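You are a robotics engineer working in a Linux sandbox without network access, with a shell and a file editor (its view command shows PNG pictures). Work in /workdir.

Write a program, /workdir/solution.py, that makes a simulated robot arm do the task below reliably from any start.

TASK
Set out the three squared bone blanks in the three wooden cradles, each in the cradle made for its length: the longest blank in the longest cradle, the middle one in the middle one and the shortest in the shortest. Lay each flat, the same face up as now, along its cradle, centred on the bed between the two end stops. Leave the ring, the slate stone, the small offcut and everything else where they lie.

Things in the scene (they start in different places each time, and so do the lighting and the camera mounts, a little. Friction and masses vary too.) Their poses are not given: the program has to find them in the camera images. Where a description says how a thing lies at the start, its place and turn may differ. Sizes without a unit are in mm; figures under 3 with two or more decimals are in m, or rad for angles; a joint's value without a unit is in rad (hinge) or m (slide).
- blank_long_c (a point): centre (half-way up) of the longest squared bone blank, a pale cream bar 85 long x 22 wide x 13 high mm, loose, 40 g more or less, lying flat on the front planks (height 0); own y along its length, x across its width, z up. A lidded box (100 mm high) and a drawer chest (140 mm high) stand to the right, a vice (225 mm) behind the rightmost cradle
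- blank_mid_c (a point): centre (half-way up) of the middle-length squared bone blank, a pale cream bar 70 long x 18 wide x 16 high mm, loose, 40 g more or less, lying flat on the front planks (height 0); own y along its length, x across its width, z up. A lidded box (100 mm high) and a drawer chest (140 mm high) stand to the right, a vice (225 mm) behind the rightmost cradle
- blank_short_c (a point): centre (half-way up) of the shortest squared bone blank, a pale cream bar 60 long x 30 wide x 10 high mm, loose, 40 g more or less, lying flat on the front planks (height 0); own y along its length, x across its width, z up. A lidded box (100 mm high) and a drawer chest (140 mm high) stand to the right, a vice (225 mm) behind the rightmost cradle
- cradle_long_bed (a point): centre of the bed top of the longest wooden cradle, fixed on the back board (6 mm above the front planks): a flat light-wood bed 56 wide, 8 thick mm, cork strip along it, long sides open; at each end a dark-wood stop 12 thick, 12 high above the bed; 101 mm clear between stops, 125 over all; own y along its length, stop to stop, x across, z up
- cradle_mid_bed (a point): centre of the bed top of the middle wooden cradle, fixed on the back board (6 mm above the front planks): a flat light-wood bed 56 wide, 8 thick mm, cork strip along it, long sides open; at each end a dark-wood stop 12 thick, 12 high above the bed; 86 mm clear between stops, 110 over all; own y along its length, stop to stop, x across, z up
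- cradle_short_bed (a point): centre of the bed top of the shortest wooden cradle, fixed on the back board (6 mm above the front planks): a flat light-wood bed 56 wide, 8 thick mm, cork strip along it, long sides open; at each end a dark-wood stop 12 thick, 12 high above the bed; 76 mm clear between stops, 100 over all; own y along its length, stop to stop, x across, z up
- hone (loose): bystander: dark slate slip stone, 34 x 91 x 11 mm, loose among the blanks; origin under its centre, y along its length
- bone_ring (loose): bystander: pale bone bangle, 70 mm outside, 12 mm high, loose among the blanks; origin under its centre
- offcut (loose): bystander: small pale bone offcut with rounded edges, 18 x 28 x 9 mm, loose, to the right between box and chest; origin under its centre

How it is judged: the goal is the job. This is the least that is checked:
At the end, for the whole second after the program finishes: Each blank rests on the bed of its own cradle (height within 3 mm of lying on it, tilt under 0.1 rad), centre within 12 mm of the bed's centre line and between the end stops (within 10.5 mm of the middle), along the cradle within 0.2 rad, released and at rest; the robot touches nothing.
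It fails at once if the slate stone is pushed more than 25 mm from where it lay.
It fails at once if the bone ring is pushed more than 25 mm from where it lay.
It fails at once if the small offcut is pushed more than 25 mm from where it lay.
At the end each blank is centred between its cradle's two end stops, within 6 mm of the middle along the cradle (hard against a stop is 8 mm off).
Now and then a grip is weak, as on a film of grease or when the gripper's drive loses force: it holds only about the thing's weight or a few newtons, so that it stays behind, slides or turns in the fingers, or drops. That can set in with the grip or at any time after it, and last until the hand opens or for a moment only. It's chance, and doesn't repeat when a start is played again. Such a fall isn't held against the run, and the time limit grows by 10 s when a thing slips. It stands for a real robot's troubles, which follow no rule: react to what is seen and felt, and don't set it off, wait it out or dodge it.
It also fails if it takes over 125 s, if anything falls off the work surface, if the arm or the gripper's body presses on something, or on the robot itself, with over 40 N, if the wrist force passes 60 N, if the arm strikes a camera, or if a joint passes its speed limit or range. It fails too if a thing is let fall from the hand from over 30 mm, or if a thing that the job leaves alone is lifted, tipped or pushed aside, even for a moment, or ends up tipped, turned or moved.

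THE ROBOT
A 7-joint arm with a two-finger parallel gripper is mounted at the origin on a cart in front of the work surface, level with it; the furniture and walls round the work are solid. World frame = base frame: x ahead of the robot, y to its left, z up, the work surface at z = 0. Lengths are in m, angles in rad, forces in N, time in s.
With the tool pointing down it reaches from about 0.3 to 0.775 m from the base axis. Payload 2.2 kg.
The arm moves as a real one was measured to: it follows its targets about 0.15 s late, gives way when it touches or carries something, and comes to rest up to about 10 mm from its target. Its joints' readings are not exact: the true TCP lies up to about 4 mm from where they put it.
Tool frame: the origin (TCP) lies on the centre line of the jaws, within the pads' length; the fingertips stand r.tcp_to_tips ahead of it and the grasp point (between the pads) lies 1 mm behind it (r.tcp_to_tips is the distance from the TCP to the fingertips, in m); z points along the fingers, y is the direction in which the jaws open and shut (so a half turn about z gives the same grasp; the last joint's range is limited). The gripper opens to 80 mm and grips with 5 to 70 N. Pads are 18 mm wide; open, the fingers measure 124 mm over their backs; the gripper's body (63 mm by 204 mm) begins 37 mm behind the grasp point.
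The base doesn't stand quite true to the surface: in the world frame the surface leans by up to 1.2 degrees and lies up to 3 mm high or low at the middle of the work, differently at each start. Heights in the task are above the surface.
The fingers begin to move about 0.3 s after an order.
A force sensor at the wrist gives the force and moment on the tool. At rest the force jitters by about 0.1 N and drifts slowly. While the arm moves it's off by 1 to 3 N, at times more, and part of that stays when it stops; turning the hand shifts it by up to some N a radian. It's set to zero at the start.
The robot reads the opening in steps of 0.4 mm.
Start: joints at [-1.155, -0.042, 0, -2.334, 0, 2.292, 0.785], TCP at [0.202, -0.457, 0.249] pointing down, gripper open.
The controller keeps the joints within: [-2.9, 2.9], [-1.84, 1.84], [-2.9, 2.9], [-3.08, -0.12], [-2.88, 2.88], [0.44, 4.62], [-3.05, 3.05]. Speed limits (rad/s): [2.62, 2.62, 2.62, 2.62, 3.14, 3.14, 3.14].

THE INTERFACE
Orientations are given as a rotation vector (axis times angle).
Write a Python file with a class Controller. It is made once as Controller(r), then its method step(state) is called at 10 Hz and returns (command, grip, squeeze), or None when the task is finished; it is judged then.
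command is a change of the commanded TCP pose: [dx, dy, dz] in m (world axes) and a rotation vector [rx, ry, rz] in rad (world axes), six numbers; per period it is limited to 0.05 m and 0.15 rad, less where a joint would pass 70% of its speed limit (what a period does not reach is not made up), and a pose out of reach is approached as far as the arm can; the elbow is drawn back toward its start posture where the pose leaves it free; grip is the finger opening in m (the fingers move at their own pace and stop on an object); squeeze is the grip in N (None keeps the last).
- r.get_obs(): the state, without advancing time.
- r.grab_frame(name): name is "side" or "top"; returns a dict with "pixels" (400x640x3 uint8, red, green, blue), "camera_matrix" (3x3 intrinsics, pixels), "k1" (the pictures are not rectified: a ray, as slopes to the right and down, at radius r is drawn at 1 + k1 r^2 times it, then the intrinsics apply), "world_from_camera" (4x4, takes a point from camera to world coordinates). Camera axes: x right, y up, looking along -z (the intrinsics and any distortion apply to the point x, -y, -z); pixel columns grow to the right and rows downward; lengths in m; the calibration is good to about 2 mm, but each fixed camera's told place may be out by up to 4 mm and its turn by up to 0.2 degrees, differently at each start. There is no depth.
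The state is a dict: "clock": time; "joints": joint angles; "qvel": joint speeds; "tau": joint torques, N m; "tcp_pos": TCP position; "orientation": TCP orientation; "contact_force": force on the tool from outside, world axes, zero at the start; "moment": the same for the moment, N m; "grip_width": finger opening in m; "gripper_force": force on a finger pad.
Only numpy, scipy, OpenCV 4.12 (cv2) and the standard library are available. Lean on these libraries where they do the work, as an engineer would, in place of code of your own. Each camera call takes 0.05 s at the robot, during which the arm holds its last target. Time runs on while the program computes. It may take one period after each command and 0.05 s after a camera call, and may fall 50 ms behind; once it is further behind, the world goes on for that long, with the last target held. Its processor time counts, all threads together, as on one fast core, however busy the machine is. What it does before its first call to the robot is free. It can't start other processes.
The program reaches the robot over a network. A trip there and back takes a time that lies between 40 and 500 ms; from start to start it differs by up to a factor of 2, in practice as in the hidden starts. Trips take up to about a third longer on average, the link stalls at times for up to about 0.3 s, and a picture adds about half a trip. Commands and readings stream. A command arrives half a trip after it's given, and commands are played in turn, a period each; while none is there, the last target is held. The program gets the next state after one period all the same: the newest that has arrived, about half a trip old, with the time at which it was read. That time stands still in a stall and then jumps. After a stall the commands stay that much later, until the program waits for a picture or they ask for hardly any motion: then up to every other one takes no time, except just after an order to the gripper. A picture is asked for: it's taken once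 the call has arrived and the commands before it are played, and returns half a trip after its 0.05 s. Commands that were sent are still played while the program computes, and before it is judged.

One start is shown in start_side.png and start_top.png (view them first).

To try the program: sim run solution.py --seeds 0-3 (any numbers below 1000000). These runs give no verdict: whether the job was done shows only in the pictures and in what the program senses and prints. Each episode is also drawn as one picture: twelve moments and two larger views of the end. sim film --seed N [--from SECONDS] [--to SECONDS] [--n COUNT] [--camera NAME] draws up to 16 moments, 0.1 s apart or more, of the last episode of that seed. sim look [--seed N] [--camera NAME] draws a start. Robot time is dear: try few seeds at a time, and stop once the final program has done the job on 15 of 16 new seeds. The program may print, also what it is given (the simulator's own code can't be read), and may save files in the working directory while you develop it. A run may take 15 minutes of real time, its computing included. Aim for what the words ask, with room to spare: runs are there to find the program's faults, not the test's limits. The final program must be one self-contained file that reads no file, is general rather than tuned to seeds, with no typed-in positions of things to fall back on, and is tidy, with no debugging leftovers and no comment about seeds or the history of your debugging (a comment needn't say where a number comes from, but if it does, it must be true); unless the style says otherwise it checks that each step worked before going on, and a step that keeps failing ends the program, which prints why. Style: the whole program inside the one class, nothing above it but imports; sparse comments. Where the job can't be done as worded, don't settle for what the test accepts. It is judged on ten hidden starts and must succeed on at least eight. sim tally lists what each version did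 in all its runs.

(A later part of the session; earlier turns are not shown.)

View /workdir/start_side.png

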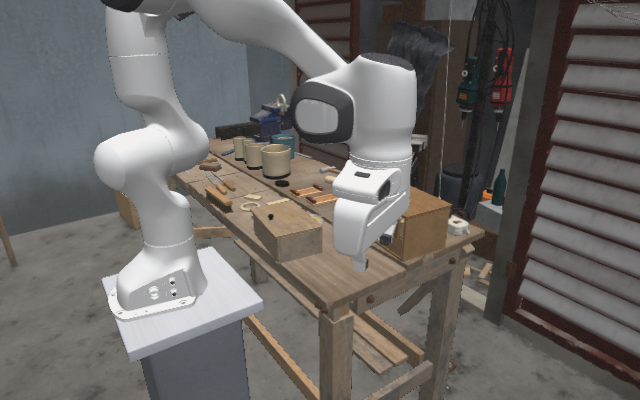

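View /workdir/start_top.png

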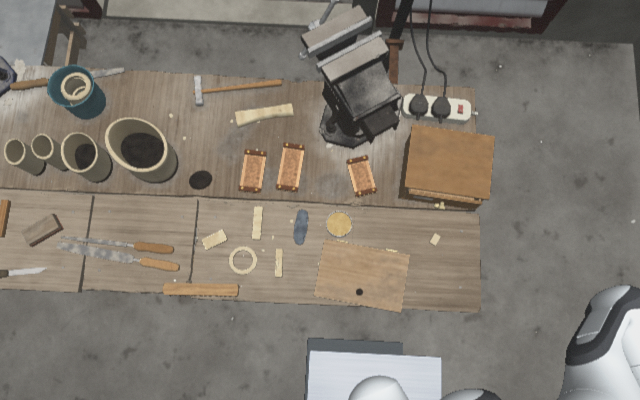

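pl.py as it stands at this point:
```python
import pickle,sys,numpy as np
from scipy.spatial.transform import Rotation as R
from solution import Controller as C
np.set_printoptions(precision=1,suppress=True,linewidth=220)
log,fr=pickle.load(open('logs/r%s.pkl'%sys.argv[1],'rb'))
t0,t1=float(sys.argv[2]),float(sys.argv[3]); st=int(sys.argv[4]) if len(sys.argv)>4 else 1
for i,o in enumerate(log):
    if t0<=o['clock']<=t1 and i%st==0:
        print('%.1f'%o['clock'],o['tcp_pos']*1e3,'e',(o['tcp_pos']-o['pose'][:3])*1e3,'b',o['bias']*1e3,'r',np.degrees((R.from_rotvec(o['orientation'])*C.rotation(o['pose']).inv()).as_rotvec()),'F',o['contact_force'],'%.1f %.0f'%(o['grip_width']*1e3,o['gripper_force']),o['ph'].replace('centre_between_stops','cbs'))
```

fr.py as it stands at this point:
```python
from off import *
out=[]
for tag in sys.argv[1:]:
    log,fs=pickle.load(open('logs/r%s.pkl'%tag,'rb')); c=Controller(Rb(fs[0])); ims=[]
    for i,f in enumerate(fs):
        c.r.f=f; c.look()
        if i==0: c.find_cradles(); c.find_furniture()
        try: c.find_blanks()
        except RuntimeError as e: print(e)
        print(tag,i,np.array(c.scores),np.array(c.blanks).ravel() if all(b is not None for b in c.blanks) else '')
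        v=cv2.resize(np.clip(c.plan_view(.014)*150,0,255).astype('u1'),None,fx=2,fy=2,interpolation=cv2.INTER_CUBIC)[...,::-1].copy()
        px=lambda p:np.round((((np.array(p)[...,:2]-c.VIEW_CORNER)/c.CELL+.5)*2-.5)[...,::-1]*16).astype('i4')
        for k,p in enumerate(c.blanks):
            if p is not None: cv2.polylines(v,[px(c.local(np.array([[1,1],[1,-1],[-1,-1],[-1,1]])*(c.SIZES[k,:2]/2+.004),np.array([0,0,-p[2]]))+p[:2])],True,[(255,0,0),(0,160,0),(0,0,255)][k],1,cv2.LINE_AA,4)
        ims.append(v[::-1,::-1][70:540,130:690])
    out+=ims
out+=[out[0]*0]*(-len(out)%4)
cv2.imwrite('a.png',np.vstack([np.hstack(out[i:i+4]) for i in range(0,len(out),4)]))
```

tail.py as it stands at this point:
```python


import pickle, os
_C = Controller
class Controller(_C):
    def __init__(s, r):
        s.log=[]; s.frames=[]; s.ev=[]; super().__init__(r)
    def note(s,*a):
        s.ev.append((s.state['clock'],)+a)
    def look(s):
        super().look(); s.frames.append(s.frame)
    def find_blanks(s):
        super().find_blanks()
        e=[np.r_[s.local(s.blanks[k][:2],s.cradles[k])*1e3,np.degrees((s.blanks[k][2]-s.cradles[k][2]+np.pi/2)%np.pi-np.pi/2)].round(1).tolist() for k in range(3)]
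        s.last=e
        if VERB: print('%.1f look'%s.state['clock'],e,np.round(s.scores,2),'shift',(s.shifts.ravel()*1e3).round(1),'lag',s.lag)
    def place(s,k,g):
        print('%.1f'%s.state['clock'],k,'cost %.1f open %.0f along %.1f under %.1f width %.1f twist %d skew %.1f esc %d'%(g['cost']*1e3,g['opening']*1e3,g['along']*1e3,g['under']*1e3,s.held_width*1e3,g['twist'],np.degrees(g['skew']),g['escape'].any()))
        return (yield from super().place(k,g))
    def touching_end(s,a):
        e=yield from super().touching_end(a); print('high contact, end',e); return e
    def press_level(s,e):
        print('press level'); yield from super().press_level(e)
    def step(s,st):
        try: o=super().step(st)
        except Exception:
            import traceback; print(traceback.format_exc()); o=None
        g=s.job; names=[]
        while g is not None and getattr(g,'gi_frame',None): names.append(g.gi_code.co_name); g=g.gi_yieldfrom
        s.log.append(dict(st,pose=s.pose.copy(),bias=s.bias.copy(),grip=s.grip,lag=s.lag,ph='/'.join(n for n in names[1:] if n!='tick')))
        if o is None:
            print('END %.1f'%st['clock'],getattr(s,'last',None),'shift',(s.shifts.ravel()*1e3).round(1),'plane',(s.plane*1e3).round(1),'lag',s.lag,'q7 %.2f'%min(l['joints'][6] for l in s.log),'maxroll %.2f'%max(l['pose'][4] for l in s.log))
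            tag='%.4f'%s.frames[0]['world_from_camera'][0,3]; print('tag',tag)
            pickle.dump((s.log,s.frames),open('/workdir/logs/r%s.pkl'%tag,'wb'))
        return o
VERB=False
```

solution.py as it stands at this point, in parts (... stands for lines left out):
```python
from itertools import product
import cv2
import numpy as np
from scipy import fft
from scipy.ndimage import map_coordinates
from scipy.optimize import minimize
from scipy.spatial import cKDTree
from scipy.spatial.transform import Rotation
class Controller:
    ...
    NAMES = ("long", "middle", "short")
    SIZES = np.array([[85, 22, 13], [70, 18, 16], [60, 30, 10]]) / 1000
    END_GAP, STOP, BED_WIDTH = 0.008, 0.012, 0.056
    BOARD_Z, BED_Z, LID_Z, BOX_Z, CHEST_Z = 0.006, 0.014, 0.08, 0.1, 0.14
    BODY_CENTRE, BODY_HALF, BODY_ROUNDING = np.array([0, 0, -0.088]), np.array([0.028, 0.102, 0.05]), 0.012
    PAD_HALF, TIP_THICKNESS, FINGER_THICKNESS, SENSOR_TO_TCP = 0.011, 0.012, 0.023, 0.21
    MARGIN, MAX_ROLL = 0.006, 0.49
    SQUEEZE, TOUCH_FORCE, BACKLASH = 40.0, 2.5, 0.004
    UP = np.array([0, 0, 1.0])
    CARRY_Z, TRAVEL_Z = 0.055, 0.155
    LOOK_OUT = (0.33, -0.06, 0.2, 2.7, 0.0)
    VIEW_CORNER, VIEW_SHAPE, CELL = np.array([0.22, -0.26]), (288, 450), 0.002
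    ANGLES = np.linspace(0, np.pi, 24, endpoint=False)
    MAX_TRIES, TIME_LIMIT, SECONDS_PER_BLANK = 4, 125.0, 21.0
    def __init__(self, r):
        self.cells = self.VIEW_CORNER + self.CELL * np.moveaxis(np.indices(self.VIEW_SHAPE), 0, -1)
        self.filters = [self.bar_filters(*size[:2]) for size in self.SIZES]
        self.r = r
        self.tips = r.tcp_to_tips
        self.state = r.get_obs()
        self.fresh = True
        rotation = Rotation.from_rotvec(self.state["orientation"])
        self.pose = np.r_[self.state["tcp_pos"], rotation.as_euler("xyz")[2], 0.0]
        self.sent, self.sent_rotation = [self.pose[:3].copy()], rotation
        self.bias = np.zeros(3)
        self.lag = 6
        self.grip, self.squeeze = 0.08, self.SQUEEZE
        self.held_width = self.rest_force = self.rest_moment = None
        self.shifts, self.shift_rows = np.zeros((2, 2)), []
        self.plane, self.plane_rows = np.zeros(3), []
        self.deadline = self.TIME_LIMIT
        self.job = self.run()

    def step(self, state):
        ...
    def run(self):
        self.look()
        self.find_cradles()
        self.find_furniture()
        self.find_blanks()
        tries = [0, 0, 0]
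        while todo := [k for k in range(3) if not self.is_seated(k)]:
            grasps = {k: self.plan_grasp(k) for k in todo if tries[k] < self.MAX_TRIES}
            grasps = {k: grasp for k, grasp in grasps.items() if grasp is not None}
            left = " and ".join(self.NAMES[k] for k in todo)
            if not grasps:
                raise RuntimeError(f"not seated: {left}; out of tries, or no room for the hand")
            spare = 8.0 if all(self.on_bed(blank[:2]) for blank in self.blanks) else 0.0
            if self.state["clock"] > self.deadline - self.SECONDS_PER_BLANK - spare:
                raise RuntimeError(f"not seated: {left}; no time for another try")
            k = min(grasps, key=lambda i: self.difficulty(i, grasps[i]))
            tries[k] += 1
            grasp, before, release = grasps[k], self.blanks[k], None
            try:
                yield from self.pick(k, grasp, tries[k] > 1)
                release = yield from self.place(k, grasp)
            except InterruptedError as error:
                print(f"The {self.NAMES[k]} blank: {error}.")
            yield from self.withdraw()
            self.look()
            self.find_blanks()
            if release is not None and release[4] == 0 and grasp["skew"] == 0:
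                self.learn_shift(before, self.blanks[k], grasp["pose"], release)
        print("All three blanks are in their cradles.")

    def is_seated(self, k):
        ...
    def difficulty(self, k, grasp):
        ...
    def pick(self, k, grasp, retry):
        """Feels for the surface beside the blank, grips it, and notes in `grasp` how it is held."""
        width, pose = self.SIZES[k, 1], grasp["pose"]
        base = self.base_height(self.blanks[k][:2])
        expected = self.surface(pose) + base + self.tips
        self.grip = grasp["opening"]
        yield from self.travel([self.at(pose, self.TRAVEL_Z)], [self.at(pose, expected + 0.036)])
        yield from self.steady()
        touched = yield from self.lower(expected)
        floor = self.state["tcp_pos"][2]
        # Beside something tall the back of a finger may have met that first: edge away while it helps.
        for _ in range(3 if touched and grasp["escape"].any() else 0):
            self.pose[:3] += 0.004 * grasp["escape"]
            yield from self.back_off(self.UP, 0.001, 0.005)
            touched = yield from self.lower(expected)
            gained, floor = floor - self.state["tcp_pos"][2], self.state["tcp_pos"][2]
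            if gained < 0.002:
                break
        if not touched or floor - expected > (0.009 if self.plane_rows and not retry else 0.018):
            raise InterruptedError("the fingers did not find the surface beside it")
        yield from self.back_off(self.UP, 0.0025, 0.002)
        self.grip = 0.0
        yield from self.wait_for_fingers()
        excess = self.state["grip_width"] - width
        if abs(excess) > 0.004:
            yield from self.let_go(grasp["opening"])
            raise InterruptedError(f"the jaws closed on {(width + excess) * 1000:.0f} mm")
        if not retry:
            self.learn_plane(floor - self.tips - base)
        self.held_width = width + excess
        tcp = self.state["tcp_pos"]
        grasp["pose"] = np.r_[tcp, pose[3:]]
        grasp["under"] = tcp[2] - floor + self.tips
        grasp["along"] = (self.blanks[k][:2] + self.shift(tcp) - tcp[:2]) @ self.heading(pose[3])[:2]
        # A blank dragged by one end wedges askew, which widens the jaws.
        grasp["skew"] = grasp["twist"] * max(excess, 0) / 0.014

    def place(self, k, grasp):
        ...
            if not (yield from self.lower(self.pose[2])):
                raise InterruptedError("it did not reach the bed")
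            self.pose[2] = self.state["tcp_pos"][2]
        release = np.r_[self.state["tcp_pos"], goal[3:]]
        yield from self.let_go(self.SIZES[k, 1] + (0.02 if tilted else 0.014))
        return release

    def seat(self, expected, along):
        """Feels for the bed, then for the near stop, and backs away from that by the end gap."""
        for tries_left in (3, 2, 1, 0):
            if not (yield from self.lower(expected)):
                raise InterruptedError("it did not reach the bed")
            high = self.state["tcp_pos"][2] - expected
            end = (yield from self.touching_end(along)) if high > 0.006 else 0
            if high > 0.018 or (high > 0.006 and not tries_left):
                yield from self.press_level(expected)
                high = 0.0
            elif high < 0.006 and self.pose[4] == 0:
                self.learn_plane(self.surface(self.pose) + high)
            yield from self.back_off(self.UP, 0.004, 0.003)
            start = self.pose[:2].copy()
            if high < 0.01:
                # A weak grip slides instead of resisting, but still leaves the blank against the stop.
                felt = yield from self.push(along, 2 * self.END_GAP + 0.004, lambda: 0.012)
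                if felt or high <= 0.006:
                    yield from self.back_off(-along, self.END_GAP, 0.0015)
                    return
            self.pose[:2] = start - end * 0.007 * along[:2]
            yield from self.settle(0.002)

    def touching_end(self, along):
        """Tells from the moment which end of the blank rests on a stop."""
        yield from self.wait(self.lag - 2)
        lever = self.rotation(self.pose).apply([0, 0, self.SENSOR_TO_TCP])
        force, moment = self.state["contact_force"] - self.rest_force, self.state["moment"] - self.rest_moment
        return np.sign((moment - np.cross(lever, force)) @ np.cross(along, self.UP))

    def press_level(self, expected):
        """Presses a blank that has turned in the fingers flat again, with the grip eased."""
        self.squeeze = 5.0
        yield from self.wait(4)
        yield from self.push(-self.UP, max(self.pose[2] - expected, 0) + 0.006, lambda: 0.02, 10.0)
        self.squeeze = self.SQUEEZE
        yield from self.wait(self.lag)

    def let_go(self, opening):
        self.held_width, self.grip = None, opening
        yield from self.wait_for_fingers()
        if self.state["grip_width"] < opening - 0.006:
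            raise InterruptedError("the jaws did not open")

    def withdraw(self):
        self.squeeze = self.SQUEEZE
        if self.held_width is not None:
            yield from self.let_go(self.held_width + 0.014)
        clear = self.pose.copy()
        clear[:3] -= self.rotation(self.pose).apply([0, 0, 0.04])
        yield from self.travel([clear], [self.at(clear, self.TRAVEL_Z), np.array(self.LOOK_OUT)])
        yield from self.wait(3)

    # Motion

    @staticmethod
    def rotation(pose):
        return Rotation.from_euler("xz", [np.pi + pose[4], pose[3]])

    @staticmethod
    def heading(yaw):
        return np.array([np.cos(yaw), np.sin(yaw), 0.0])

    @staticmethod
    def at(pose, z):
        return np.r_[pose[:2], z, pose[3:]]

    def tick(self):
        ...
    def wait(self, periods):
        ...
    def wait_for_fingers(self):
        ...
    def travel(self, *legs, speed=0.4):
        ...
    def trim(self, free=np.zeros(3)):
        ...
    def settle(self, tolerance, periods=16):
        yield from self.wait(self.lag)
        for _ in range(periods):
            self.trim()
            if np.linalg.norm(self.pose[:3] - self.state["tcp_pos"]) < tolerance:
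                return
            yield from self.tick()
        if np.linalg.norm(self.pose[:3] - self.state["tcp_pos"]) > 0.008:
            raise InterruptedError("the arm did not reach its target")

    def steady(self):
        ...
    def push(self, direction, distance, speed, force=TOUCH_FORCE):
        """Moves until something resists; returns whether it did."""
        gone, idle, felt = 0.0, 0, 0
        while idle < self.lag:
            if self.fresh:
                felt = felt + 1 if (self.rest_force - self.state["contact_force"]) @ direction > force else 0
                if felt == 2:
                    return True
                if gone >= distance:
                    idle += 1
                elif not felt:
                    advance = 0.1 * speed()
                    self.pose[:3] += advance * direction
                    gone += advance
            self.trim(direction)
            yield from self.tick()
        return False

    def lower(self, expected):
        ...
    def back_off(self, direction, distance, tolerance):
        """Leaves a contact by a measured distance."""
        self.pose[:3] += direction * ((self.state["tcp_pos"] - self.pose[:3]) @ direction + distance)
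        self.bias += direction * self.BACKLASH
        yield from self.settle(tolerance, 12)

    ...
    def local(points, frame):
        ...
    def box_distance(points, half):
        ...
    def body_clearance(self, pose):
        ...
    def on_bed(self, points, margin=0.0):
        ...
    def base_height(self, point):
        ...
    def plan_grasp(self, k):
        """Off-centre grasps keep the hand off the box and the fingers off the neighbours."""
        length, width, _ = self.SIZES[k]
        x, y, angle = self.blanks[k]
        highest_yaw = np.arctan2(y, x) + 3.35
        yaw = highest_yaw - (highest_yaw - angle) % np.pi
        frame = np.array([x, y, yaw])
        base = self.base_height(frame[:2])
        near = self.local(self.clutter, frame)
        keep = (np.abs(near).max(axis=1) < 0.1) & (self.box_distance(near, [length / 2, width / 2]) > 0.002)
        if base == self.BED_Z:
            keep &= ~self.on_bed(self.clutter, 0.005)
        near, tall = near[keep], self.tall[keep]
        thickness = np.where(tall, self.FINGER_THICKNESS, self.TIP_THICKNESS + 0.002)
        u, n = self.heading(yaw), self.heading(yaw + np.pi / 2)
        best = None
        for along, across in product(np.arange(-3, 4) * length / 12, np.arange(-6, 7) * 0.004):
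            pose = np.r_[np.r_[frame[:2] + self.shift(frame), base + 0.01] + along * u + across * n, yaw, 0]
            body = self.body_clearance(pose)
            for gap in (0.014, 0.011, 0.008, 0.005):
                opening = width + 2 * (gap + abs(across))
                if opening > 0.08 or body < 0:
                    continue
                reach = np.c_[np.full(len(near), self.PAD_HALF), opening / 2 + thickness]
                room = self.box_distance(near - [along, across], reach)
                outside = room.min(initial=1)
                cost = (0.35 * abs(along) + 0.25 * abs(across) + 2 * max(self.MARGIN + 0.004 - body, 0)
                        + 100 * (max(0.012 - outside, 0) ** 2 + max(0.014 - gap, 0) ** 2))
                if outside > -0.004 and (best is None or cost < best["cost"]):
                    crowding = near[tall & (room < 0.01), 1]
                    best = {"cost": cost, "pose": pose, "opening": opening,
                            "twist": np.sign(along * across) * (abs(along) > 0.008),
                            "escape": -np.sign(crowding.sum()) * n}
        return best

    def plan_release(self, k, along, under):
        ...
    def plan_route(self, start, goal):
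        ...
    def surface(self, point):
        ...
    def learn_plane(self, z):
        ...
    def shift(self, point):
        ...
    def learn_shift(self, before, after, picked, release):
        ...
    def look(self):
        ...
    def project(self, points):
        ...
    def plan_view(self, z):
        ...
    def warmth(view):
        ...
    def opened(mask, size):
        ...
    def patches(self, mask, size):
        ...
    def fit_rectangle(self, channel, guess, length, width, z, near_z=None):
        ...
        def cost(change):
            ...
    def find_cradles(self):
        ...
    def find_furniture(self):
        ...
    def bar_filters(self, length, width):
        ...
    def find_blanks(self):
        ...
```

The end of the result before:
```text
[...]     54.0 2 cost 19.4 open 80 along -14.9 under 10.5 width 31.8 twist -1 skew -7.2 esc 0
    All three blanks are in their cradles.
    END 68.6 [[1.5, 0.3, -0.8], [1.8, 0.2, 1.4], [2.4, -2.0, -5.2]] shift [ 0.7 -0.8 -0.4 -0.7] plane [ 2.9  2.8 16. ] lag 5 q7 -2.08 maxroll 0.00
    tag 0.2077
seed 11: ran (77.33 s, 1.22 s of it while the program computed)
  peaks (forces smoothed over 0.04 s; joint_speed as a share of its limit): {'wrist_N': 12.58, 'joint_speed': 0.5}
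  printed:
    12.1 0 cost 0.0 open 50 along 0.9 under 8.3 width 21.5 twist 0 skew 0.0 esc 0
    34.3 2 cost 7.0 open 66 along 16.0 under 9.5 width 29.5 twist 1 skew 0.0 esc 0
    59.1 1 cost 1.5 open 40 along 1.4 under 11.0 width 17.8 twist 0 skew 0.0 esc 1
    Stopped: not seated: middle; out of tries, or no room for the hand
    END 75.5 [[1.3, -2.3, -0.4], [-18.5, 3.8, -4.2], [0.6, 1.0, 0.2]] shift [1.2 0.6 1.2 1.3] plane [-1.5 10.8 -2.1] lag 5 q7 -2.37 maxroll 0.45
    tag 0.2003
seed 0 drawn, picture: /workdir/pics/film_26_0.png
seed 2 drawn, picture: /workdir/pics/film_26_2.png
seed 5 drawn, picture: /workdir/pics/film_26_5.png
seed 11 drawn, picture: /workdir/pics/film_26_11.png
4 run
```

```bash
cd /workdir; python3 pl.py 0.2003 62 74 2 | cut -c1-170;  python3 pl.py 0.2127 55 61.5 3 | cut -c1-170; python3 fr.py 0.2003 0.2077 >/dev/null
```

View /workdir/a.png

```text
62.1 [541.4 120.5  64.3] e [-35.9  67.5   4.3] b [-2.   0.8  3.4] r [ 11.7  -3.3 -37.6] F [-1.8  3.1 -0.2] 17.8 10 place/place/travel
62.4 [552.4  95.9  63.8] e [-30.4  55.3   3.5] b [-2.   0.8  3.4] r [ 10.3  -1.3 -31.3] F [-1.   3.  -0.7] 17.8 10 place/place/travel
62.5 [560.3  72.3  64.2] e [-23.6  34.1   3.8] b [-2.   0.8  3.4] r [  6.9   0.1 -21.9] F [-1.9  2.2 -1.4] 17.8 10 place/place/steady/settle/wait
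62.7 [571.4  48.7  65.9] e [-12.5  10.5   5.5] b [-2.   0.8  3.4] r [  2.9   0.7 -10.8] F [-1.1  2.4  0.2] 17.8 10 place/place/steady/settle/wait
63.0 [577.3  38.1  64.7] e [-6.6 -0.1  4.3] b [-2.   0.8  3.4] r [ 0.9  0.7 -4. ] F [-1.3  1.4 -0.4] 17.8 10 place/place/steady/settle/wait
63.1 [578.3  37.6  64.9] e [-5.6 -0.6  4.5] b [0.2 1.  1.6] r [ 0.4  0.8 -2.2] F [-0.9  1.2 -0.6] 17.8 10 place/place/steady/settle
63.3 [578.7  37.8  65.5] e [-5.2 -0.4  5.1] b [ 2.1  1.1 -0.5] r [ 0.1  0.7 -1.7] F [-0.7  1.6 -0.8] 17.8 10 place/place/steady/settle
63.5 [578.9  37.1  65.7] e [-5.  -1.1  5.3] b [ 2.7  1.5 -1.4] r [-0.1  0.6 -1.4] F [-0.8  1.7 -0.5] 17.8 10 place/place/steady/settle
63.6 [579.1  36.9  65.8] e [-4.8 -1.3  5.4] b [ 2.7  1.7 -1.6] r [-0.2  0.6 -1.4] F [-0.8  1.7 -0.2] 17.8 10 place/place/steady/settle
63.9 [579.7  36.3  62.5] e [-4.2 -1.9  2.1] b [ 4.9  2.5 -2.3] r [-0.4  0.4 -0.9] F [-0.8  1.  -0.1] 17.8 10 place/place/steady/settle
64.2 [580.3  36.8  61.9] e [-3.7 -1.3  1.5] b [ 5.8  2.8 -2.6] r [-0.4  0.4 -0.9] F [-0.9  1.4 -0.3] 17.8 10 place/place/steady/settle
64.3 [580.6  37.2  61.8] e [-3.4 -1.   1.4] b [ 6.   2.8 -2.9] r [-0.4  0.4 -0.9] F [-1.2  1.4  0.1] 17.8 10 place/place/steady/settle
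64.5 [582.5  37.8  61.5] e [-1.4 -0.4  7.1] b [ 6.3  2.8 -3.1] r [-0.4  0.4 -0.9] F [-1.   1.6 -0.4] 17.8 10 place/place/seat/lower/push
64.7 [583.4  38.1  60.8] e [-0.6 -0.1 12.5] b [ 6.3  2.8 -3.1] r [-0.4  0.4 -0.9] F [-1.5  1.5 -0.4] 17.8 10 place/place/seat/lower/push
65.0 [583.4  38.1  59.6] e [-0.5 -0.1 17.2] b [ 6.4  2.9 -3.1] r [-0.3  0.5 -0.9] F [-1.6  1.9  0. ] 17.8 10 place/place/seat/lower/push
65.1 [582.8  38.1  53.7] e [-1.1 -0.1 15.7] b [ 6.9  2.8 -3.1] r [-0.3  0.6 -0.8] F [-1.5  2.2 -0.9] 17.8 10 place/place/seat/lower/push
65.3 [583.   38.1  47.1] e [-0.9 -0.1 11.9] b [ 7.2  2.9 -3.1] r [-0.3  0.6 -0.8] F [-0.8  0.8  0.1] 17.8 10 place/place/seat/lower/push
65.5 [583.3  38.2  41.1] e [-0.7  0.   8.7] b [ 7.1  2.9 -3.1] r [-0.2  0.7 -0.7] F [-1.3  0.4  0.1] 17.8 10 place/place/seat/lower/push
65.8 [584.1  38.2  37.2] e [ 0.2 -0.   7.6] b [ 6.9  2.9 -3.1] r [-0.3  0.6 -0.8] F [-1.1  1.5 -0.4] 17.8 10 place/place/seat/lower/push
65.9 [584.5  38.3  35.1] e [0.6 0.1 8.3] b [ 6.7  2.8 -3.1] r [-0.3  0.6 -0.9] F [-0.7  1.5 -0.1] 17.8 10 place/place/seat/lower/push
66.2 [584.7  38.1  33. ] e [ 0.8 -0.1  9. ] b [ 6.6  2.8 -3.1] r [-0.3  0.5 -0.9] F [-1.2  1.4  1.1] 17.8 10 place/place/seat/lower/push
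66.3 [584.9  37.9  31.5] e [ 0.9 -0.3  8.9] b [ 6.3  3.  -3.1] r [-0.3  0.5 -0.9] F [-1.2  1.5  4. ] 17.8 10 place/place/seat/lower/push
66.5 [585.2  38.2  31.4] e [ 1.3 -0.  -4.1] b [6.3 3.  0.9] r [-0.3  0.4 -0.9] F [-1.2  1.3  5.7] 17.8 10 place/place/seat/back_off/settle/wait
66.8 [585.5  38.3  31.2] e [ 1.6  0.1 -4.2] b [6.3 3.  0.9] r [-0.3  0.3 -0.9] F [-1.5  1.2  8.1] 18.1 10 place/place/seat/back_off/settle/wait
67.0 [586.7  38.6  32.2] e [ 2.7  0.4 -3.3] b [6.3 3.  0.9] r [-0.3  0.2 -0.8] F [-1.3  1.1 -0.1] 17.8 9 place/place/seat/back_off/settle/wait
67.1 [588.3  38.9  33.7] e [ 4.4  0.7 -1.8] b [3.5 2.6 2.2] r [-0.2  0.2 -0.7] F [-1.   1.3 -0.3] 17.8 10 place/place/seat/back_off/settle
67.3 [588.5  39.   34. ] e [ 4.5  0.8 -1.4] b [2.4 2.4 2.3] r [-0.2  0.2 -0.7] F [-0.7  1.6 -0.3] 17.8 10 place/place/seat/back_off/settle
67.5 [588.6  38.9  34.4] e [ 4.7  0.7 -1. ] b [1.9 2.3 2.1] r [-0.3  0.2 -0.7] F [-1.   1.2 -0.3] 17.8 10 place/place/seat/back_off/settle
67.7 [588.6  38.7  34.8] e [ 4.7  0.5 -0.7] b [0.2 2.2 2.5] r [-0.4  0.2 -0.7] F [-1.   1.1 -0.2] 17.8 10 place/place/seat/back_off/settle
67.9 [587.6  38.4  34.5] e [ 3.7  0.2 -1. ] b [-0.8  2.2  3. ] r [-0.5  0.3 -0.7] F [-0.4  1.9 -0.5] 17.8 10 place/place/seat/back_off/settle
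68.2 [586.8  38.2  34.3] e [ 2.9 -0.  -1.2] b [-1.   2.3  3.2] r [-0.6  0.3 -0.8] F [-0.9  1.8 -0.4] 17.8 10 place/place/seat/back_off/settle
68.3 [585.6  37.9  33.8] e [ 4.   0.3 -1.6] b [-1.   2.5  3.7] r [-0.8  0.4 -0.8] F [-0.6  1.6 -0.4] 17.8 10 place/place/seat/push
68.5 [585.   37.9  34. ] e [ 5.8  0.8 -1.4] b [-1.1  2.6  4.1] r [-0.8  0.4 -0.8] F [-0.7  1.5 -0.6] 17.8 10 place/place/seat/push
68.7 [584.4  37.8  34.4] e [ 7.5  1.2 -1.1] b [-1.1  2.7  4.2] r [-0.9  0.4 -0.8] F [-1.   1.5 -0.3] 17.8 10 place/place/seat/push
69.0 [582.2  37.3  34.6] e [ 7.6  1.3 -0.8] b [-1.1  2.8  4.4] r [-0.9  0.5 -0.8] F [-0.5  1.2 -0.1] 17.8 10 place/place/seat/push
69.2 [579.8  36.9  35.1] e [ 7.5  1.5 -0.3] b [-1.1  2.9  4.4] r [-0.9  0.6 -0.8] F [-0.7  1.4 -0.4] 17.8 10 place/place/seat/push
69.3 [577.3  36.4  35.2] e [ 7.4  1.6 -0.2] b [-1.1  2.9  4.4] r [-0.9  0.6 -0.7] F [-1.2  1.7 -0.7] 17.8 10 place/place/seat/push
69.5 [574.9  36.   35.3] e [ 7.3  1.7 -0.2] b [-1.1  2.9  4.5] r [-0.8  0.7 -0.7] F [-0.8  1.3 -0.2] 17.8 10 place/place/seat/push
69.7 [572.6  35.5  35.3] e [ 7.4  1.8 -0.1] b [-1.1  2.9  4.5] r [-0.8  0.7 -0.7] F [-0.8  1.4 -0.5] 17.8 10 place/place/seat/push
70.0 [570.1  35.   35.3] e [ 6.1  1.5 -0.1] b [-1.1  2.8  4.6] r [-0.8  0.8 -0.6] F [-1.2  0.9 -0.7] 17.8 10 place/place/seat/push
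70.2 [567.8  34.4  35.3] e [ 3.7  1.  -0.1] b [-1.1  2.8  4.6] r [-0.7  0.8 -0.6] F [-0.7  1.3 -0.8] 17.8 10 place/place/seat/push
70.3 [565.4  33.9  35.3] e [ 1.3  0.5 -0.1] b [-1.1  2.8  4.6] r [-0.7  0.9 -0.6] F [-1.1  1.  -0.6] 17.8 10 place/place/seat/push
70.5 [564.4  33.7  35.7] e [-7.8 -1.7  0.3] b [2.8 3.7 4.6] r [-0.7  0.9 -0.6] F [-0.9  1.6 -0.4] 17.8 10 place/place/seat/back_off/settle/wait
70.8 [564.5  33.7  35.9] e [-7.8 -1.7  0.4] b [2.8 3.7 4.6] r [-0.7  0.9 -0.5] F [-0.9  1.1 -0.5] 17.8 10 place/place/seat/back_off/settle/wait
70.9 [570.7  35.8  39.8] e [-1.5  0.4  4.3] b [2.8 3.7 4.6] r [-0.4  0.2 -0.5] F [-1.4  2.1 -0.1] 17.8 10 place/place/seat/back_off/settle/wait
71.1 [572.6  36.5  41. ] e [0.3 1.1 5.5] b [2.7 3.2 2.4] r [-0.3 -0.  -0.6] F [-1.1  1.4 -0.7] 17.8 10 place/place/seat/back_off/settle
71.3 [572.5  36.5  40.9] e [0.3 1.1 5.5] b [2.6 2.8 0.2] r [-0.3 -0.  -0.6] F [-1.1  1.5 -0.1] 17.8 10 place/place/seat/back_off/settle
71.5 [572.3  36.4  40.5] e [0.1 1.  5.1] b [ 2.6  2.7 -0.3] r [-0.3  0.  -0.6] F [-0.6  1.4 -0.2] 17.8 10 place/place/seat/back_off/settle
71.7 [571.4  35.9  38.6] e [-0.9  0.5  3.2] b [ 3.1  2.8 -0.3] r [-0.4  0.2 -0.7] F [-1.2  1.1 -0.3] 17.8 10 place/place/seat/back_off/settle
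71.9 [571.   35.8  38. ] e [-1.2  0.4  2.5] b [ 3.5  2.6 -1.4] r [-0.4  0.2 -0.7] F [-0.8  1.4 -0.5] 17.8 10 place/place/seat/back_off/settle
72.2 [571.   35.8  38. ] e [-1.2  0.4  2.5] b [ 3.7  2.4 -2.3] r [-0.4  0.2 -0.8] F [-0.9  1.1 -0. ] 17.8 10 place/place/seat/back_off/settle
72.3 [570.7  35.7  37.5] e [-1.5  0.3  2. ] b [ 3.9  2.4 -2.3] r [-0.4  0.3 -0.8] F [-0.7  1.  -0.2] 17.8 10 place/place/let_go/wait_for_fingers/wait
72.5 [570.2  35.5  36.4] e [-2.   0.1  1. ] b [ 3.9  2.4 -2.3] r [-0.4  0.4 -0.8] F [-0.8  1.3 -0.5] 17.8 10 place/place/let_go/wait_for_fingers/wait
72.7 [570.2  35.5  36.4] e [-2.1  0.1  0.9] b [ 3.9  2.4 -2.3] r [-0.4  0.4 -0.9] F [-0.7  1.5 -0.3] 17.8 10 place/place/let_go/wait_for_fingers/wait
73.0 [570.3  35.5  36.4] e [-1.9  0.1  1. ] b [ 3.9  2.4 -2.3] r [-0.3  0.4 -0.9] F [-0.9  1.4  0.1] 32.1 0 place/place/let_go/wait_for_fingers/wait
73.2 [570.3  35.6  36.5] e [-1.5 -1.6 -2.6] b [ 3.9  2.4 -2.3] r [-0.3  0.4 -0.9] F [-0.9  1.4 -0.1] 37.8 0 withdraw/travel
73.3 [570.3  35.6  36.4] e [  0.1  -8.4 -17. ] b [ 3.9  2.4 -2.3] r [-0.3  0.4 -0.9] F [-1.   1.2  0.2] 38.2 0 withdraw/travel
73.5 [572.7  37.8  38.1] e [  4.1 -13.  -33.1] b [ 3.9  2.4 -2.3] r [-0.2  0.2 -0.7] F [-1.4  0.1  0. ] 38.2 0 withdraw/travel
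73.8 [577.5  47.2  47.3] e [  9.4  -5.3 -44.2] b [ 3.9  2.4 -2.3] r [ 0.3 -0.7 -0.2] F [-1.4  1.9 -0.3] 38.2 0 withdraw/travel
73.9 [580.5  53.7  65.6] e [ 12.4   1.2 -55.9] b [ 3.9  2.4 -2.3] r [ 0.2 -1.2 -0. ] F [-0.6  1.5  1.2] 38.2 0 withdraw/travel
55.1 [348.1 335.6  47.2] e [ 1.3 -3.4 -0.2] b [ 5.5  3.3 -2.1] r [-0.3  1.3  0.2] F [-1.2  0.3 -0.2] 46.1 0 pick/steady/settle/wait
55.4 [349.6 336.4  47. ] e [ 2.8 -2.6 -0.4] b [ 3.8  4.9 -1.9] r [-0.5  0.8  0.4] F [-0.7  1.   0.1] 46.1 0 pick/steady/settle
55.7 [349.3 336.9  46.4] e [ 2.4 -2.  -1. ] b [ 2.9  5.5 -1.3] r [-0.7  0.6  0.5] F [-1.   0.9 -0.1] 46.1 0 pick/steady/settle
56.0 [347.6 339.1  46. ] e [0.7 0.2 7.6] b [ 2.6  5.4 -1.1] r [-0.8  0.6  0.2] F [-1.2  0.5 -0.1] 46.1 0 pick/lower/push
56.3 [348.1 338.6  45.6] e [ 1.2 -0.3 16.2] b [ 2.1  5.5 -1.1] r [-0.9  0.5 -0.2] F [-0.5  0.4 -0.2] 46.1 0 pick/lower/push
56.6 [346.4 338.   38.2] e [-0.5 -0.9 17.8] b [ 2.4  6.  -1.1] r [-0.9  0.5 -0.4] F [-0.7  1.5 -0.3] 46.1 0 pick/lower/push
56.9 [344.9 337.4  29.1] e [-2.  -1.5 12.9] b [ 3.4  6.8 -1.1] r [-0.8  0.5 -0.5] F [-0.2  0.6 -0. ] 46.1 0 pick/lower/push
57.2 [345.9 338.1  22.1] e [-1.  -0.8 10.1] b [ 3.8  7.  -1.1] r [-0.8  0.6 -0.5] F [-0.9  0.9 -0.2] 46.1 0 pick/lower/push
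57.5 [346.9 339.1  18.1] e [ 0.   0.2 10.3] b [ 3.6  6.9 -1.1] r [-0.8  0.6 -0.5] F [-1.1  0.7  0.4] 46.1 0 pick/lower/push
57.8 [347.8 339.2  15.7] e [ 0.9  0.3 12.1] b [ 3.1  6.8 -1.1] r [-0.7  0.5 -0.5] F [-0.1  0.5  1.1] 46.1 0 pick/lower/push
58.1 [348.  339.1  11. ] e [ 1.2  0.1 10.2] b [ 2.6  6.7 -1.1] r [-0.7  0.5 -0.5] F [-3.4 -2.1  8.2] 46.1 4 pick/lower/push
58.4 [348.  339.1  10.9] e [-2.7  1.2 -1.1] b [2.6 6.7 2.9] r [-0.8  0.5 -0.6] F [-3.5 -3.3 12.9] 46.1 7 pick/back_off/settle/wait
58.7 [350.2 340.2  12.2] e [-0.5  2.3  1.6] b [2.9 5.3 2.8] r [-0.5  0.4 -0.6] F [-1.4  1.3 -0.4] 46.1 0 pick/lower/push
59.0 [352.5 341.   13.2] e [1.7 3.2 6.9] b [1.4 3.9 2.8] r [-0.3  0.3 -0.5] F [-0.8  0.9 -0.3] 46.1 0 pick/lower/push
59.3 [353.3 339.5  13. ] e [ 2.5  1.6 10.8] b [0.4 3.3 2.8] r [-0.3  0.4 -0.5] F [-1.2  1.   0.1] 46.1 0 pick/lower/push
59.6 [350.8 338.   11.4] e [ 0.1  0.2 13.4] b [0.6 3.5 2.8] r [-0.6  0.6 -0.5] F [-0.8  0.5  0.4] 46.1 0 pick/lower/push
59.9 [350.7 338.   11.1] e [-0.   0.1 -2.5] b [0.7 3.4 6.8] r [-0.6  0.5 -0.5] F [-1.2  0.3  5. ] 46.1 3 pick/back_off/settle/wait
60.2 [350.9 338.1  11.4] e [ 0.2  0.3 -2.3] b [0.7 3.4 6.8] r [-0.5  0.5 -0.5] F [-1.4  0.4 -0.3] 46.1 0 pick/back_off/settle/wait
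60.5 [353.8 340.5  17. ] e [3.  2.6 3.3] b [0.2 3.  6.8] r [-0.   0.1 -0.5] F [-0.8  1.1  0.1] 46.1 0 pick/wait_for_fingers/wait
60.8 [353.  340.2  16.6] e [2.2 2.3 3. ] b [0.2 3.  6.8] r [-0.   0.1 -0.5] F [-0.9  0.8 -0.2] 46.1 0 pick/wait_for_fingers/wait
61.1 [352.8 340.1  16.5] e [2.1 2.3 2.9] b [0.2 3.  6.8] r [-0.   0.2 -0.5] F [-0.7  0.8  0.3] 29.1 40 pick/wait_for_fingers/wait
61.4 [352.8 340.1  16.5] e [  2.1   2.3 -10.5] b [0.2 3.  6.8] r [-0.   0.2 -0.5] F [-1.2  0.5  0.9] 29.1 40 place/place/travel
```

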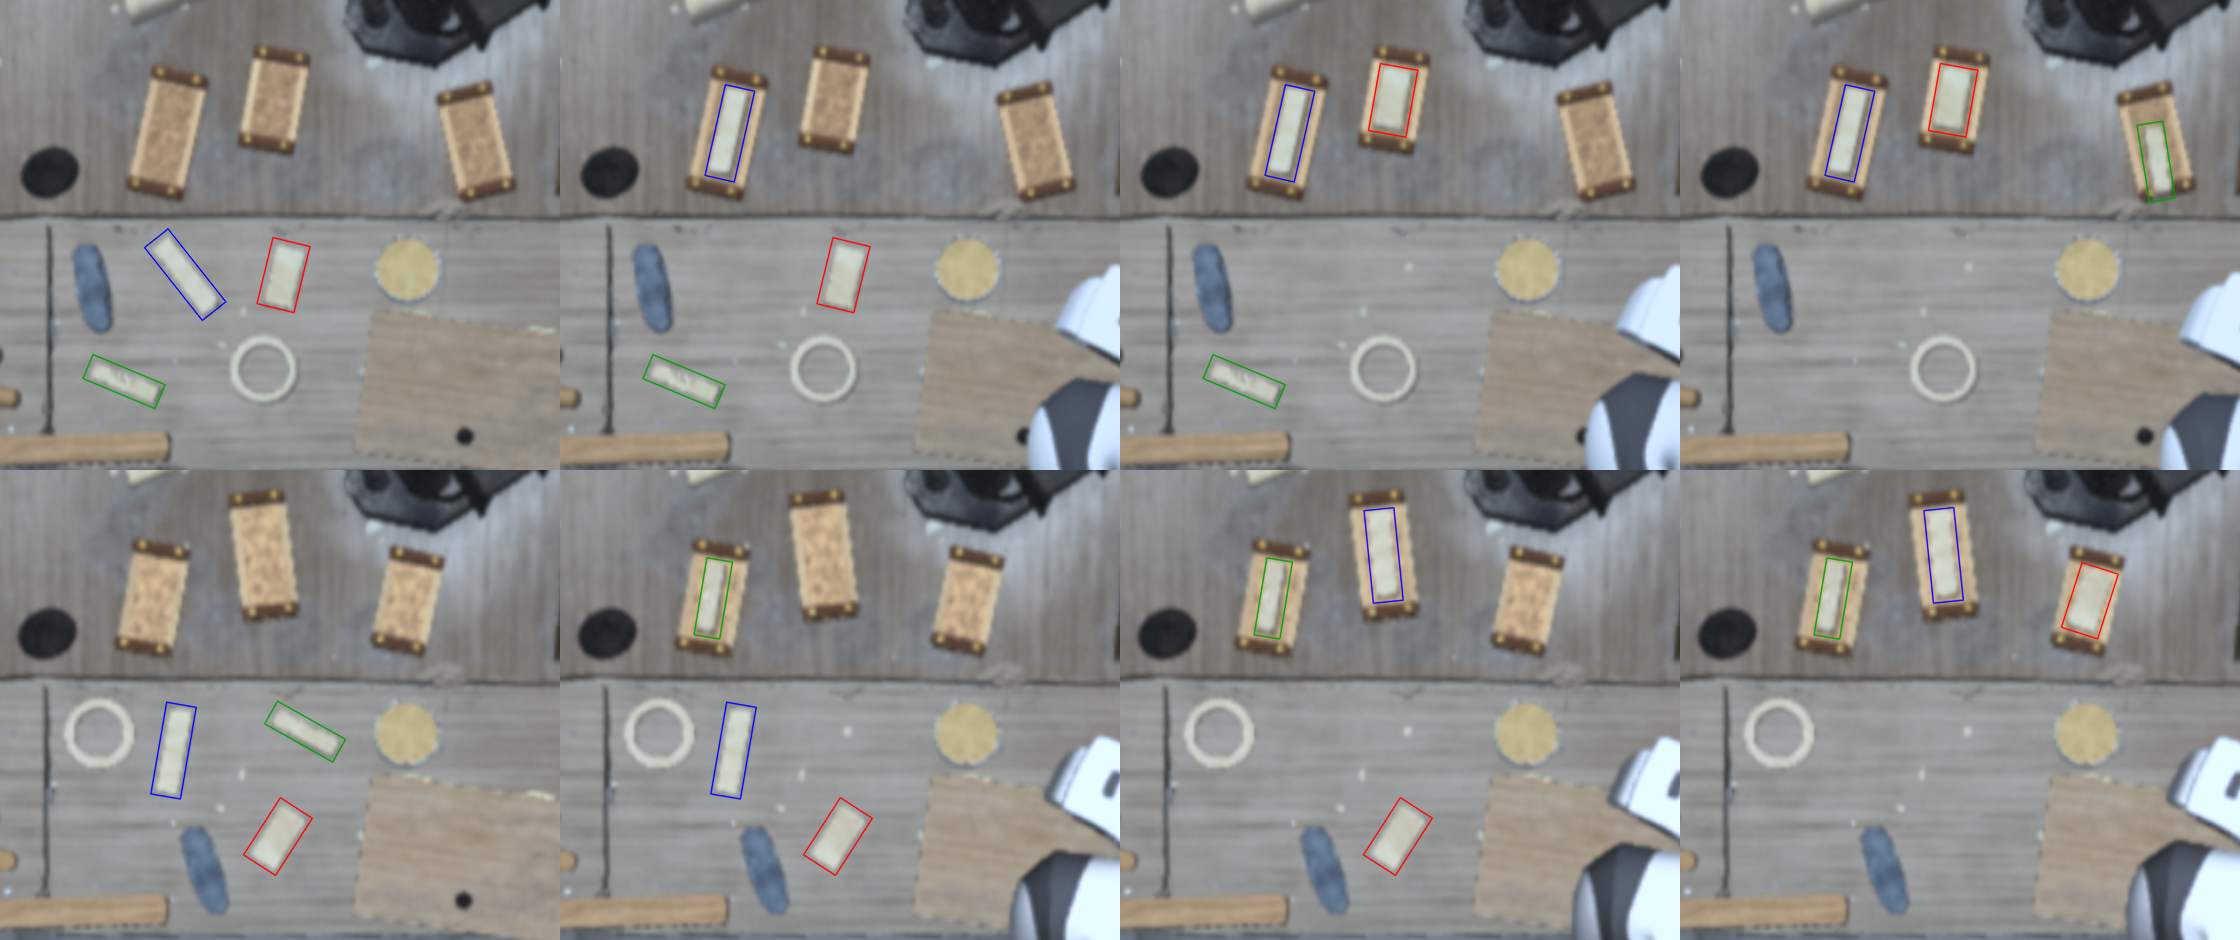

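```bash
cd /workdir; cat > ed.py <<'E'
s=open('solution.py').read()
def rep(a,b):
    global s
    assert s.count(a)==1,(s.count(a),a); s=s.replace(a,b)
def blk(a,b,t):
    global s
    i=s.index(a); j=s.index(b,i) if b else len(s); s=s[:i]+t+s[j:]
def save(): open('solution.py','w').write(s)
E
python3 - <<'E'
exec(open('ed.py').read())
blk("    def seat(self","    def touching_end",'''    def seat(self, expected, along):
        """Feels for the bed, then for the near stop, and backs away from that by the end gap."""
        missed = False
        for tries_left in (3, 2, 1, 0):
            if not (yield from self.lower(expected)):
                raise InterruptedError("it did not reach the bed")
            high = self.state["tcp_pos"][2] - expected
            if high > 0.018 or (high > 0.006 and not tries_left):
                yield from self.press_level(expected)
                high = 0.0
            elif high < 0.006 and (missed or self.grip_is_weak()):
                yield from self.regrip()
            elif high < 0.006 and self.pose[4] == 0:
                self.learn_plane(self.surface(self.pose) + high)
            end = (yield from self.touching_end(along)) if high >= 0.006 else 0
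            yield from self.back_off(self.UP, 0.004 if self.pose[4] == 0 else 0.003, 0.003)
            start = self.pose[:2].copy()
            if high < 0.01 and (yield from self.push(along, 2 * self.END_GAP + 0.005, lambda: 0.012)):
                yield from self.back_off(-along, self.END_GAP, 0.0015)
                return
            # Either one end lay on a stop, or the blank has slid or turned in the fingers.
            self.pose[:2] = start - end * 0.007 * along[:2]
            yield from self.settle(0.002)
            if missed and not end:
                return
            missed = not end

''')
rep('''        self.squeeze = self.SQUEEZE
        yield from self.wait(self.lag)

''','''        self.squeeze = self.SQUEEZE
        yield from self.regrip()

    def grip_is_weak(self):
        return self.state["gripper_force"] < 0.5 * self.SQUEEZE

    def regrip(self):
        """Lets the blank settle on what is under it between barely parted jaws, and grips afresh."""
        width = self.held_width
        self.pose[2] = self.state["tcp_pos"][2]
        yield from self.let_go(width + 0.003)
        yield from self.grip_on(width)

    def grip_on(self, width):
        self.grip = 0.0
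        yield from self.wait_for_fingers()
        found = self.state["grip_width"]
        if abs(found - width) > 0.004:
            yield from self.let_go(min(max(found, width) + 0.014, 0.08))
            raise InterruptedError(f"the jaws closed on {found * 1000:.0f} mm")
        self.held_width = found

''')
blk('''        self.grip = 0.0
        yield from self.wait_for_fingers()
        excess''','        tcp = self.state["tcp_pos"]\n        grasp["pose"]','''        yield from self.grip_on(width)
        if self.grip_is_weak():
            yield from self.regrip()
        if not retry:
            self.learn_plane(floor - self.tips - base)
''')
rep('grasp["twist"] * max(excess, 0) / 0.014','grasp["twist"] * max(self.held_width - width + 0.0003, 0) / 0.012')
rep('''            if np.linalg.norm(self.pose[:3] - self.state["tcp_pos"]) < tolerance:
                return
''','''            still = np.abs(self.state["qvel"]).max() < 0.04
            if still and np.linalg.norm(self.pose[:3] - self.state["tcp_pos"]) < tolerance:
                return
''')
rep('''        gone, idle, felt = 0.0, 0, 0
''','''        if direction @ self.last_direction < -0.5:
            self.bias += direction * self.BACKLASH
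        gone, idle, felt = 0.0, 0, 0
''')
rep('''        self.bias += direction * self.BACKLASH
        yield from self.settle(tolerance, 12)''','''        self.bias += direction * self.BACKLASH
        self.last_direction = direction
        yield from self.settle(tolerance, 12)''')
rep("        lags = []\n","        self.last_direction, lags = np.zeros(3), []\n")
rep("        self.bias = np.zeros(3)\n","        self.bias, self.last_direction = np.zeros(3), np.zeros(3)\n")
rep("np.arange(-6, 7) * 0.004","np.arange(-9, 10) * 0.003")
rep("(0.014, 0.011, 0.008, 0.005)","(0.014, 0.011, 0.008, 0.006, 0.004)")
rep("if opening > 0.08 or body < 0:","if opening > 0.0801 or body < -0.001:")
rep('''            if release is not None and release[4] == 0 and grasp["skew"] == 0:''','''            if release is not None and release[4] == 0 and not grasp["twist"]:''')
save()
t=open('tail.py').read().replace("    def step(s,st):","""    def regrip(s):
        print('%.1f regrip, force'%s.state['clock'],s.state['gripper_force']); yield from super().regrip()
    def step(s,st):""").replace("'q7 %.2f'","'weak',sum(l['gripper_force']<20 and 'place/travel' in l['ph'] for l in s.log),'q7 %.2f'")
open('tail.py','w').write(t)
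E
cat solution.py tail.py > dev.py; sim run dev.py --seeds 11,20-26 | grep -v drawn
```

```text
seed 11: ran (79.6 s, 1.23 s of it while the program computed)
  peaks (forces smoothed over 0.04 s; joint_speed as a share of its limit): {'wrist_N': 9.51, 'joint_speed': 0.51}
  printed:
    12.4 0 cost 0.0 open 50 along 0.9 under 8.3 width 21.5 twist 0 skew 0.0 esc 0
    17.5 regrip, force 7.616652221141749
    35.9 2 cost 6.7 open 70 along 16.1 under 9.0 width 29.5 twist 1 skew 0.0 esc 0
    40.9 regrip, force 3.726786269398872
    63.2 1 cost 1.5 open 40 along -0.7 under 10.1 width 17.8 twist 0 skew 0.0 esc 1
    All three blanks are in their cradles.
    END 77.7 [[0.8, -2.8, -0.4], [-0.3, 1.1, -4.2], [0.2, 0.7, -0.9]] shift [0.8 1.  1.6 1.6] plane [-1.8  5.1 -4.2] lag 6 weak 18 q7 -2.37 maxroll 0.45
    tag 0.2003
seed 20: ran (77.64 s, 1.55 s of it while the program computed)
  peaks (forces smoothed over 0.04 s; joint_speed as a share of its limit): {'wrist_N': 13.14, 'joint_speed': 0.48}
  printed:
    12.4 0 cost 0.0 open 50 along 0.9 under 8.4 width 21.5 twist 0 skew 0.0 esc 0
    37.3 1 cost 0.0 open 46 along -0.0 under 9.1 width 17.8 twist 0 skew 0.0 esc 0
    43.8 regrip, force 5.892827075149398
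    61.7 2 cost 12.6 open 78 along 0.5 under 10.1 width 29.5 twist 0 skew 0.0 esc 0
    All three blanks are in their cradles.
    END 75.8 [[-0.0, -5.0, -0.2], [-0.1, 1.3, -0.9], [-1.0, 0.1, -0.7]] shift [5.2 4.2 4.  3.9] plane [ 1.5 13.4 -8.6] lag 5 weak 0 q7 -2.34 maxroll 0.00
    tag 0.2225
seed 21: ran (86.48 s, 1.25 s of it while the program computed)
  peaks (forces smoothed over 0.04 s; joint_speed as a share of its limit): {'wrist_N': 16.01, 'joint_speed': 0.49}
  printed:
    12.8 0 cost 0.0 open 50 along 0.8 under 8.1 width 21.9 twist 0 skew 0.0 esc 0
    35.4 2 cost 0.0 open 58 along -0.6 under 9.4 width 29.1 twist 0 skew 0.0 esc 0
    42.2 regrip, force 7.80782369467488
    50.3 regrip, force 40.00144600868225
    70.7 1 cost 4.9 open 52 along 12.8 under 8.9 width 17.8 twist 1 skew 0.3 esc 0
    All three blanks are in their cradles.
    END 84.7 [[2.0, 4.4, -2.6], [2.0, -0.3, 0.6], [1.5, -0.0, -0.7]] shift [-1.9 -4.4 -3.8 -5.1] plane [  3.8 -11.9   0.1] lag 6 weak 22 q7 -2.21 maxroll 0.00
    tag 0.2565
seed 22: ran (75.39 s, 1.32 s of it while the program computed)
  peaks (forces smoothed over 0.04 s; joint_speed as a share of its limit): {'wrist_N': 11.04, 'joint_speed': 0.53}
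  printed:
    12.3 1 cost 0.0 open 46 along 0.5 under 8.2 width 17.8 twist 0 skew 0.0 esc 0
    35.4 0 cost 0.0 open 50 along 1.3 under 9.5 width 21.5 twist 0 skew 0.0 esc 0
    59.3 2 cost 1.5 open 52 along 0.1 under 9.8 width 29.5 twist 0 skew 0.0 esc 0
    All three blanks are in their cradles.
    END 73.5 [[0.8, 0.3, 0.1], [1.5, -3.0, -0.7], [0.9, -2.0, -1.3]] shift [2.8 3.3 2.1 2.5] plane [-0.1 -3.  -1.4] lag 5 weak 0 q7 -2.23 maxroll 0.00
    tag 0.2471
seed 23: ran (82.08 s, 1.06 s of it while the program computed)
  peaks (forces smoothed over 0.04 s; joint_speed as a share of its limit): {'wrist_N': 12.37, 'joint_speed': 0.54}
  printed:
    11.8 1 cost 0.0 open 46 along 0.2 under 8.4 width 17.8 twist 0 skew 0.0 esc 0
    36.9 2 cost 0.0 open 58 along -0.5 under 10.2 width 29.5 twist 0 skew 0.0 esc 0
    63.7 0 cost 0.1 open 50 along -0.7 under 9.8 width 21.5 twist 0 skew 0.0 esc 0
    All three blanks are in their cradles.
    END 80.4 [[2.1, 0.3, 0.2], [0.7, -2.7, -0.8], [1.2, -0.5, -0.1]] shift [ 0.2  1.2 -0.3  2.1] plane [ 4.  13.3 -4.8] lag 5 weak 0 q7 -2.05 maxroll 0.00
    tag 0.2074
seed 24: ran (108.36 s, 1.08 s of it while the program computed)
  peaks (forces smoothed over 0.04 s; joint_speed as a share of its limit): {'wrist_N': 15.18, 'joint_speed': 0.58}
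  printed:
    11.3 0 cost 0.0 open 50 along 0.9 under 8.6 width 21.5 twist 0 skew 0.0 esc 0
    35.9 2 cost 0.0 open 58 along 0.2 under 9.6 width 29.5 twist 0 skew 0.0 esc 0
    60.1 1 cost 25.0 open 46 along 18.4 under 9.4 width 17.8 twist 0 skew 0.0 esc 0
    high contact, end 1.0
    high contact, end 1.0
    high contact, end 1.0
    press level
    74.8 regrip, force 5.010314583778381
    93.4 1 cost 0.0 open 46 along 1.4 under 9.2 width 17.8 twist 0 skew 0.0 esc 0
    All three blanks are in their cradles.
    END 106.4 [[0.3, 5.9, -0.8], [0.5, 0.3, -0.4], [0.9, -0.1, -0.4]] shift [ 3.3 -4.3  1.8 -5.9] plane [ 4.8 18.1 19.2] lag 6 weak 1 q7 -2.22 maxroll 0.00
    tag 0.2161
seed 25: ran (78.83 s, 0.9 s of it while the program computed)
  peaks (forces smoothed over 0.04 s; joint_speed as a share of its limit): {'wrist_N': 20.02, 'joint_speed': 0.52}
  printed:
    11.6 1 cost 0.0 open 46 along 0.6 under 8.3 width 17.8 twist 0 skew 0.0 esc 0
    33.8 0 cost 0.0 open 50 along -0.5 under 9.9 width 21.5 twist 0 skew 0.0 esc 0
    high contact, end 1.0
    62.5 2 cost 0.2 open 58 along 0.6 under 9.9 width 29.5 twist 0 skew 0.0 esc 0
    All three blanks are in their cradles.
    END 77.0 [[1.7, -0.4, -0.5], [1.8, 0.3, -0.3], [-1.5, 1.1, -0.5]] shift [4.7 1.5 5.3 0.2] plane [  1.6 -10.4  -0.5] lag 5 weak 0 q7 -1.98 maxroll 0.45
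    tag 0.2362
seed 26: ran (99.4 s, 1.48 s of it while the program computed)
  peaks (forces smoothed over 0.04 s; joint_speed as a share of its limit): {'wrist_N': 10.16, 'joint_speed': 0.55}
  printed:
    11.6 1 cost 0.0 open 46 along 1.0 under 8.5 width 17.8 twist 0 skew 0.0 esc 0
    The middle blank: it slipped from the fingers.
    24.2 1 cost 0.0 open 46 along 1.0 under 8.6 width 17.8 twist 0 skew 0.0 esc 0
    48.8 2 cost 0.0 open 58 along 0.2 under 10.8 width 29.5 twist 0 skew 0.0 esc 0
    high contact, end 1.0
    81.9 0 cost 1.3 open 44 along -0.7 under 9.5 width 21.5 twist 0 skew 0.0 esc 0
    All three blanks are in their cradles.
    END 97.6 [[1.2, 1.3, -0.1], [1.0, 4.3, -0.4], [1.2, 0.9, -1.3]] shift [ 5.  -2.9  4.3 -4.7] plane [-0.8  1.3 -4.5] lag 6 weak 7 q7 -2.23 maxroll 0.00
    tag 0.2171
8 run
```

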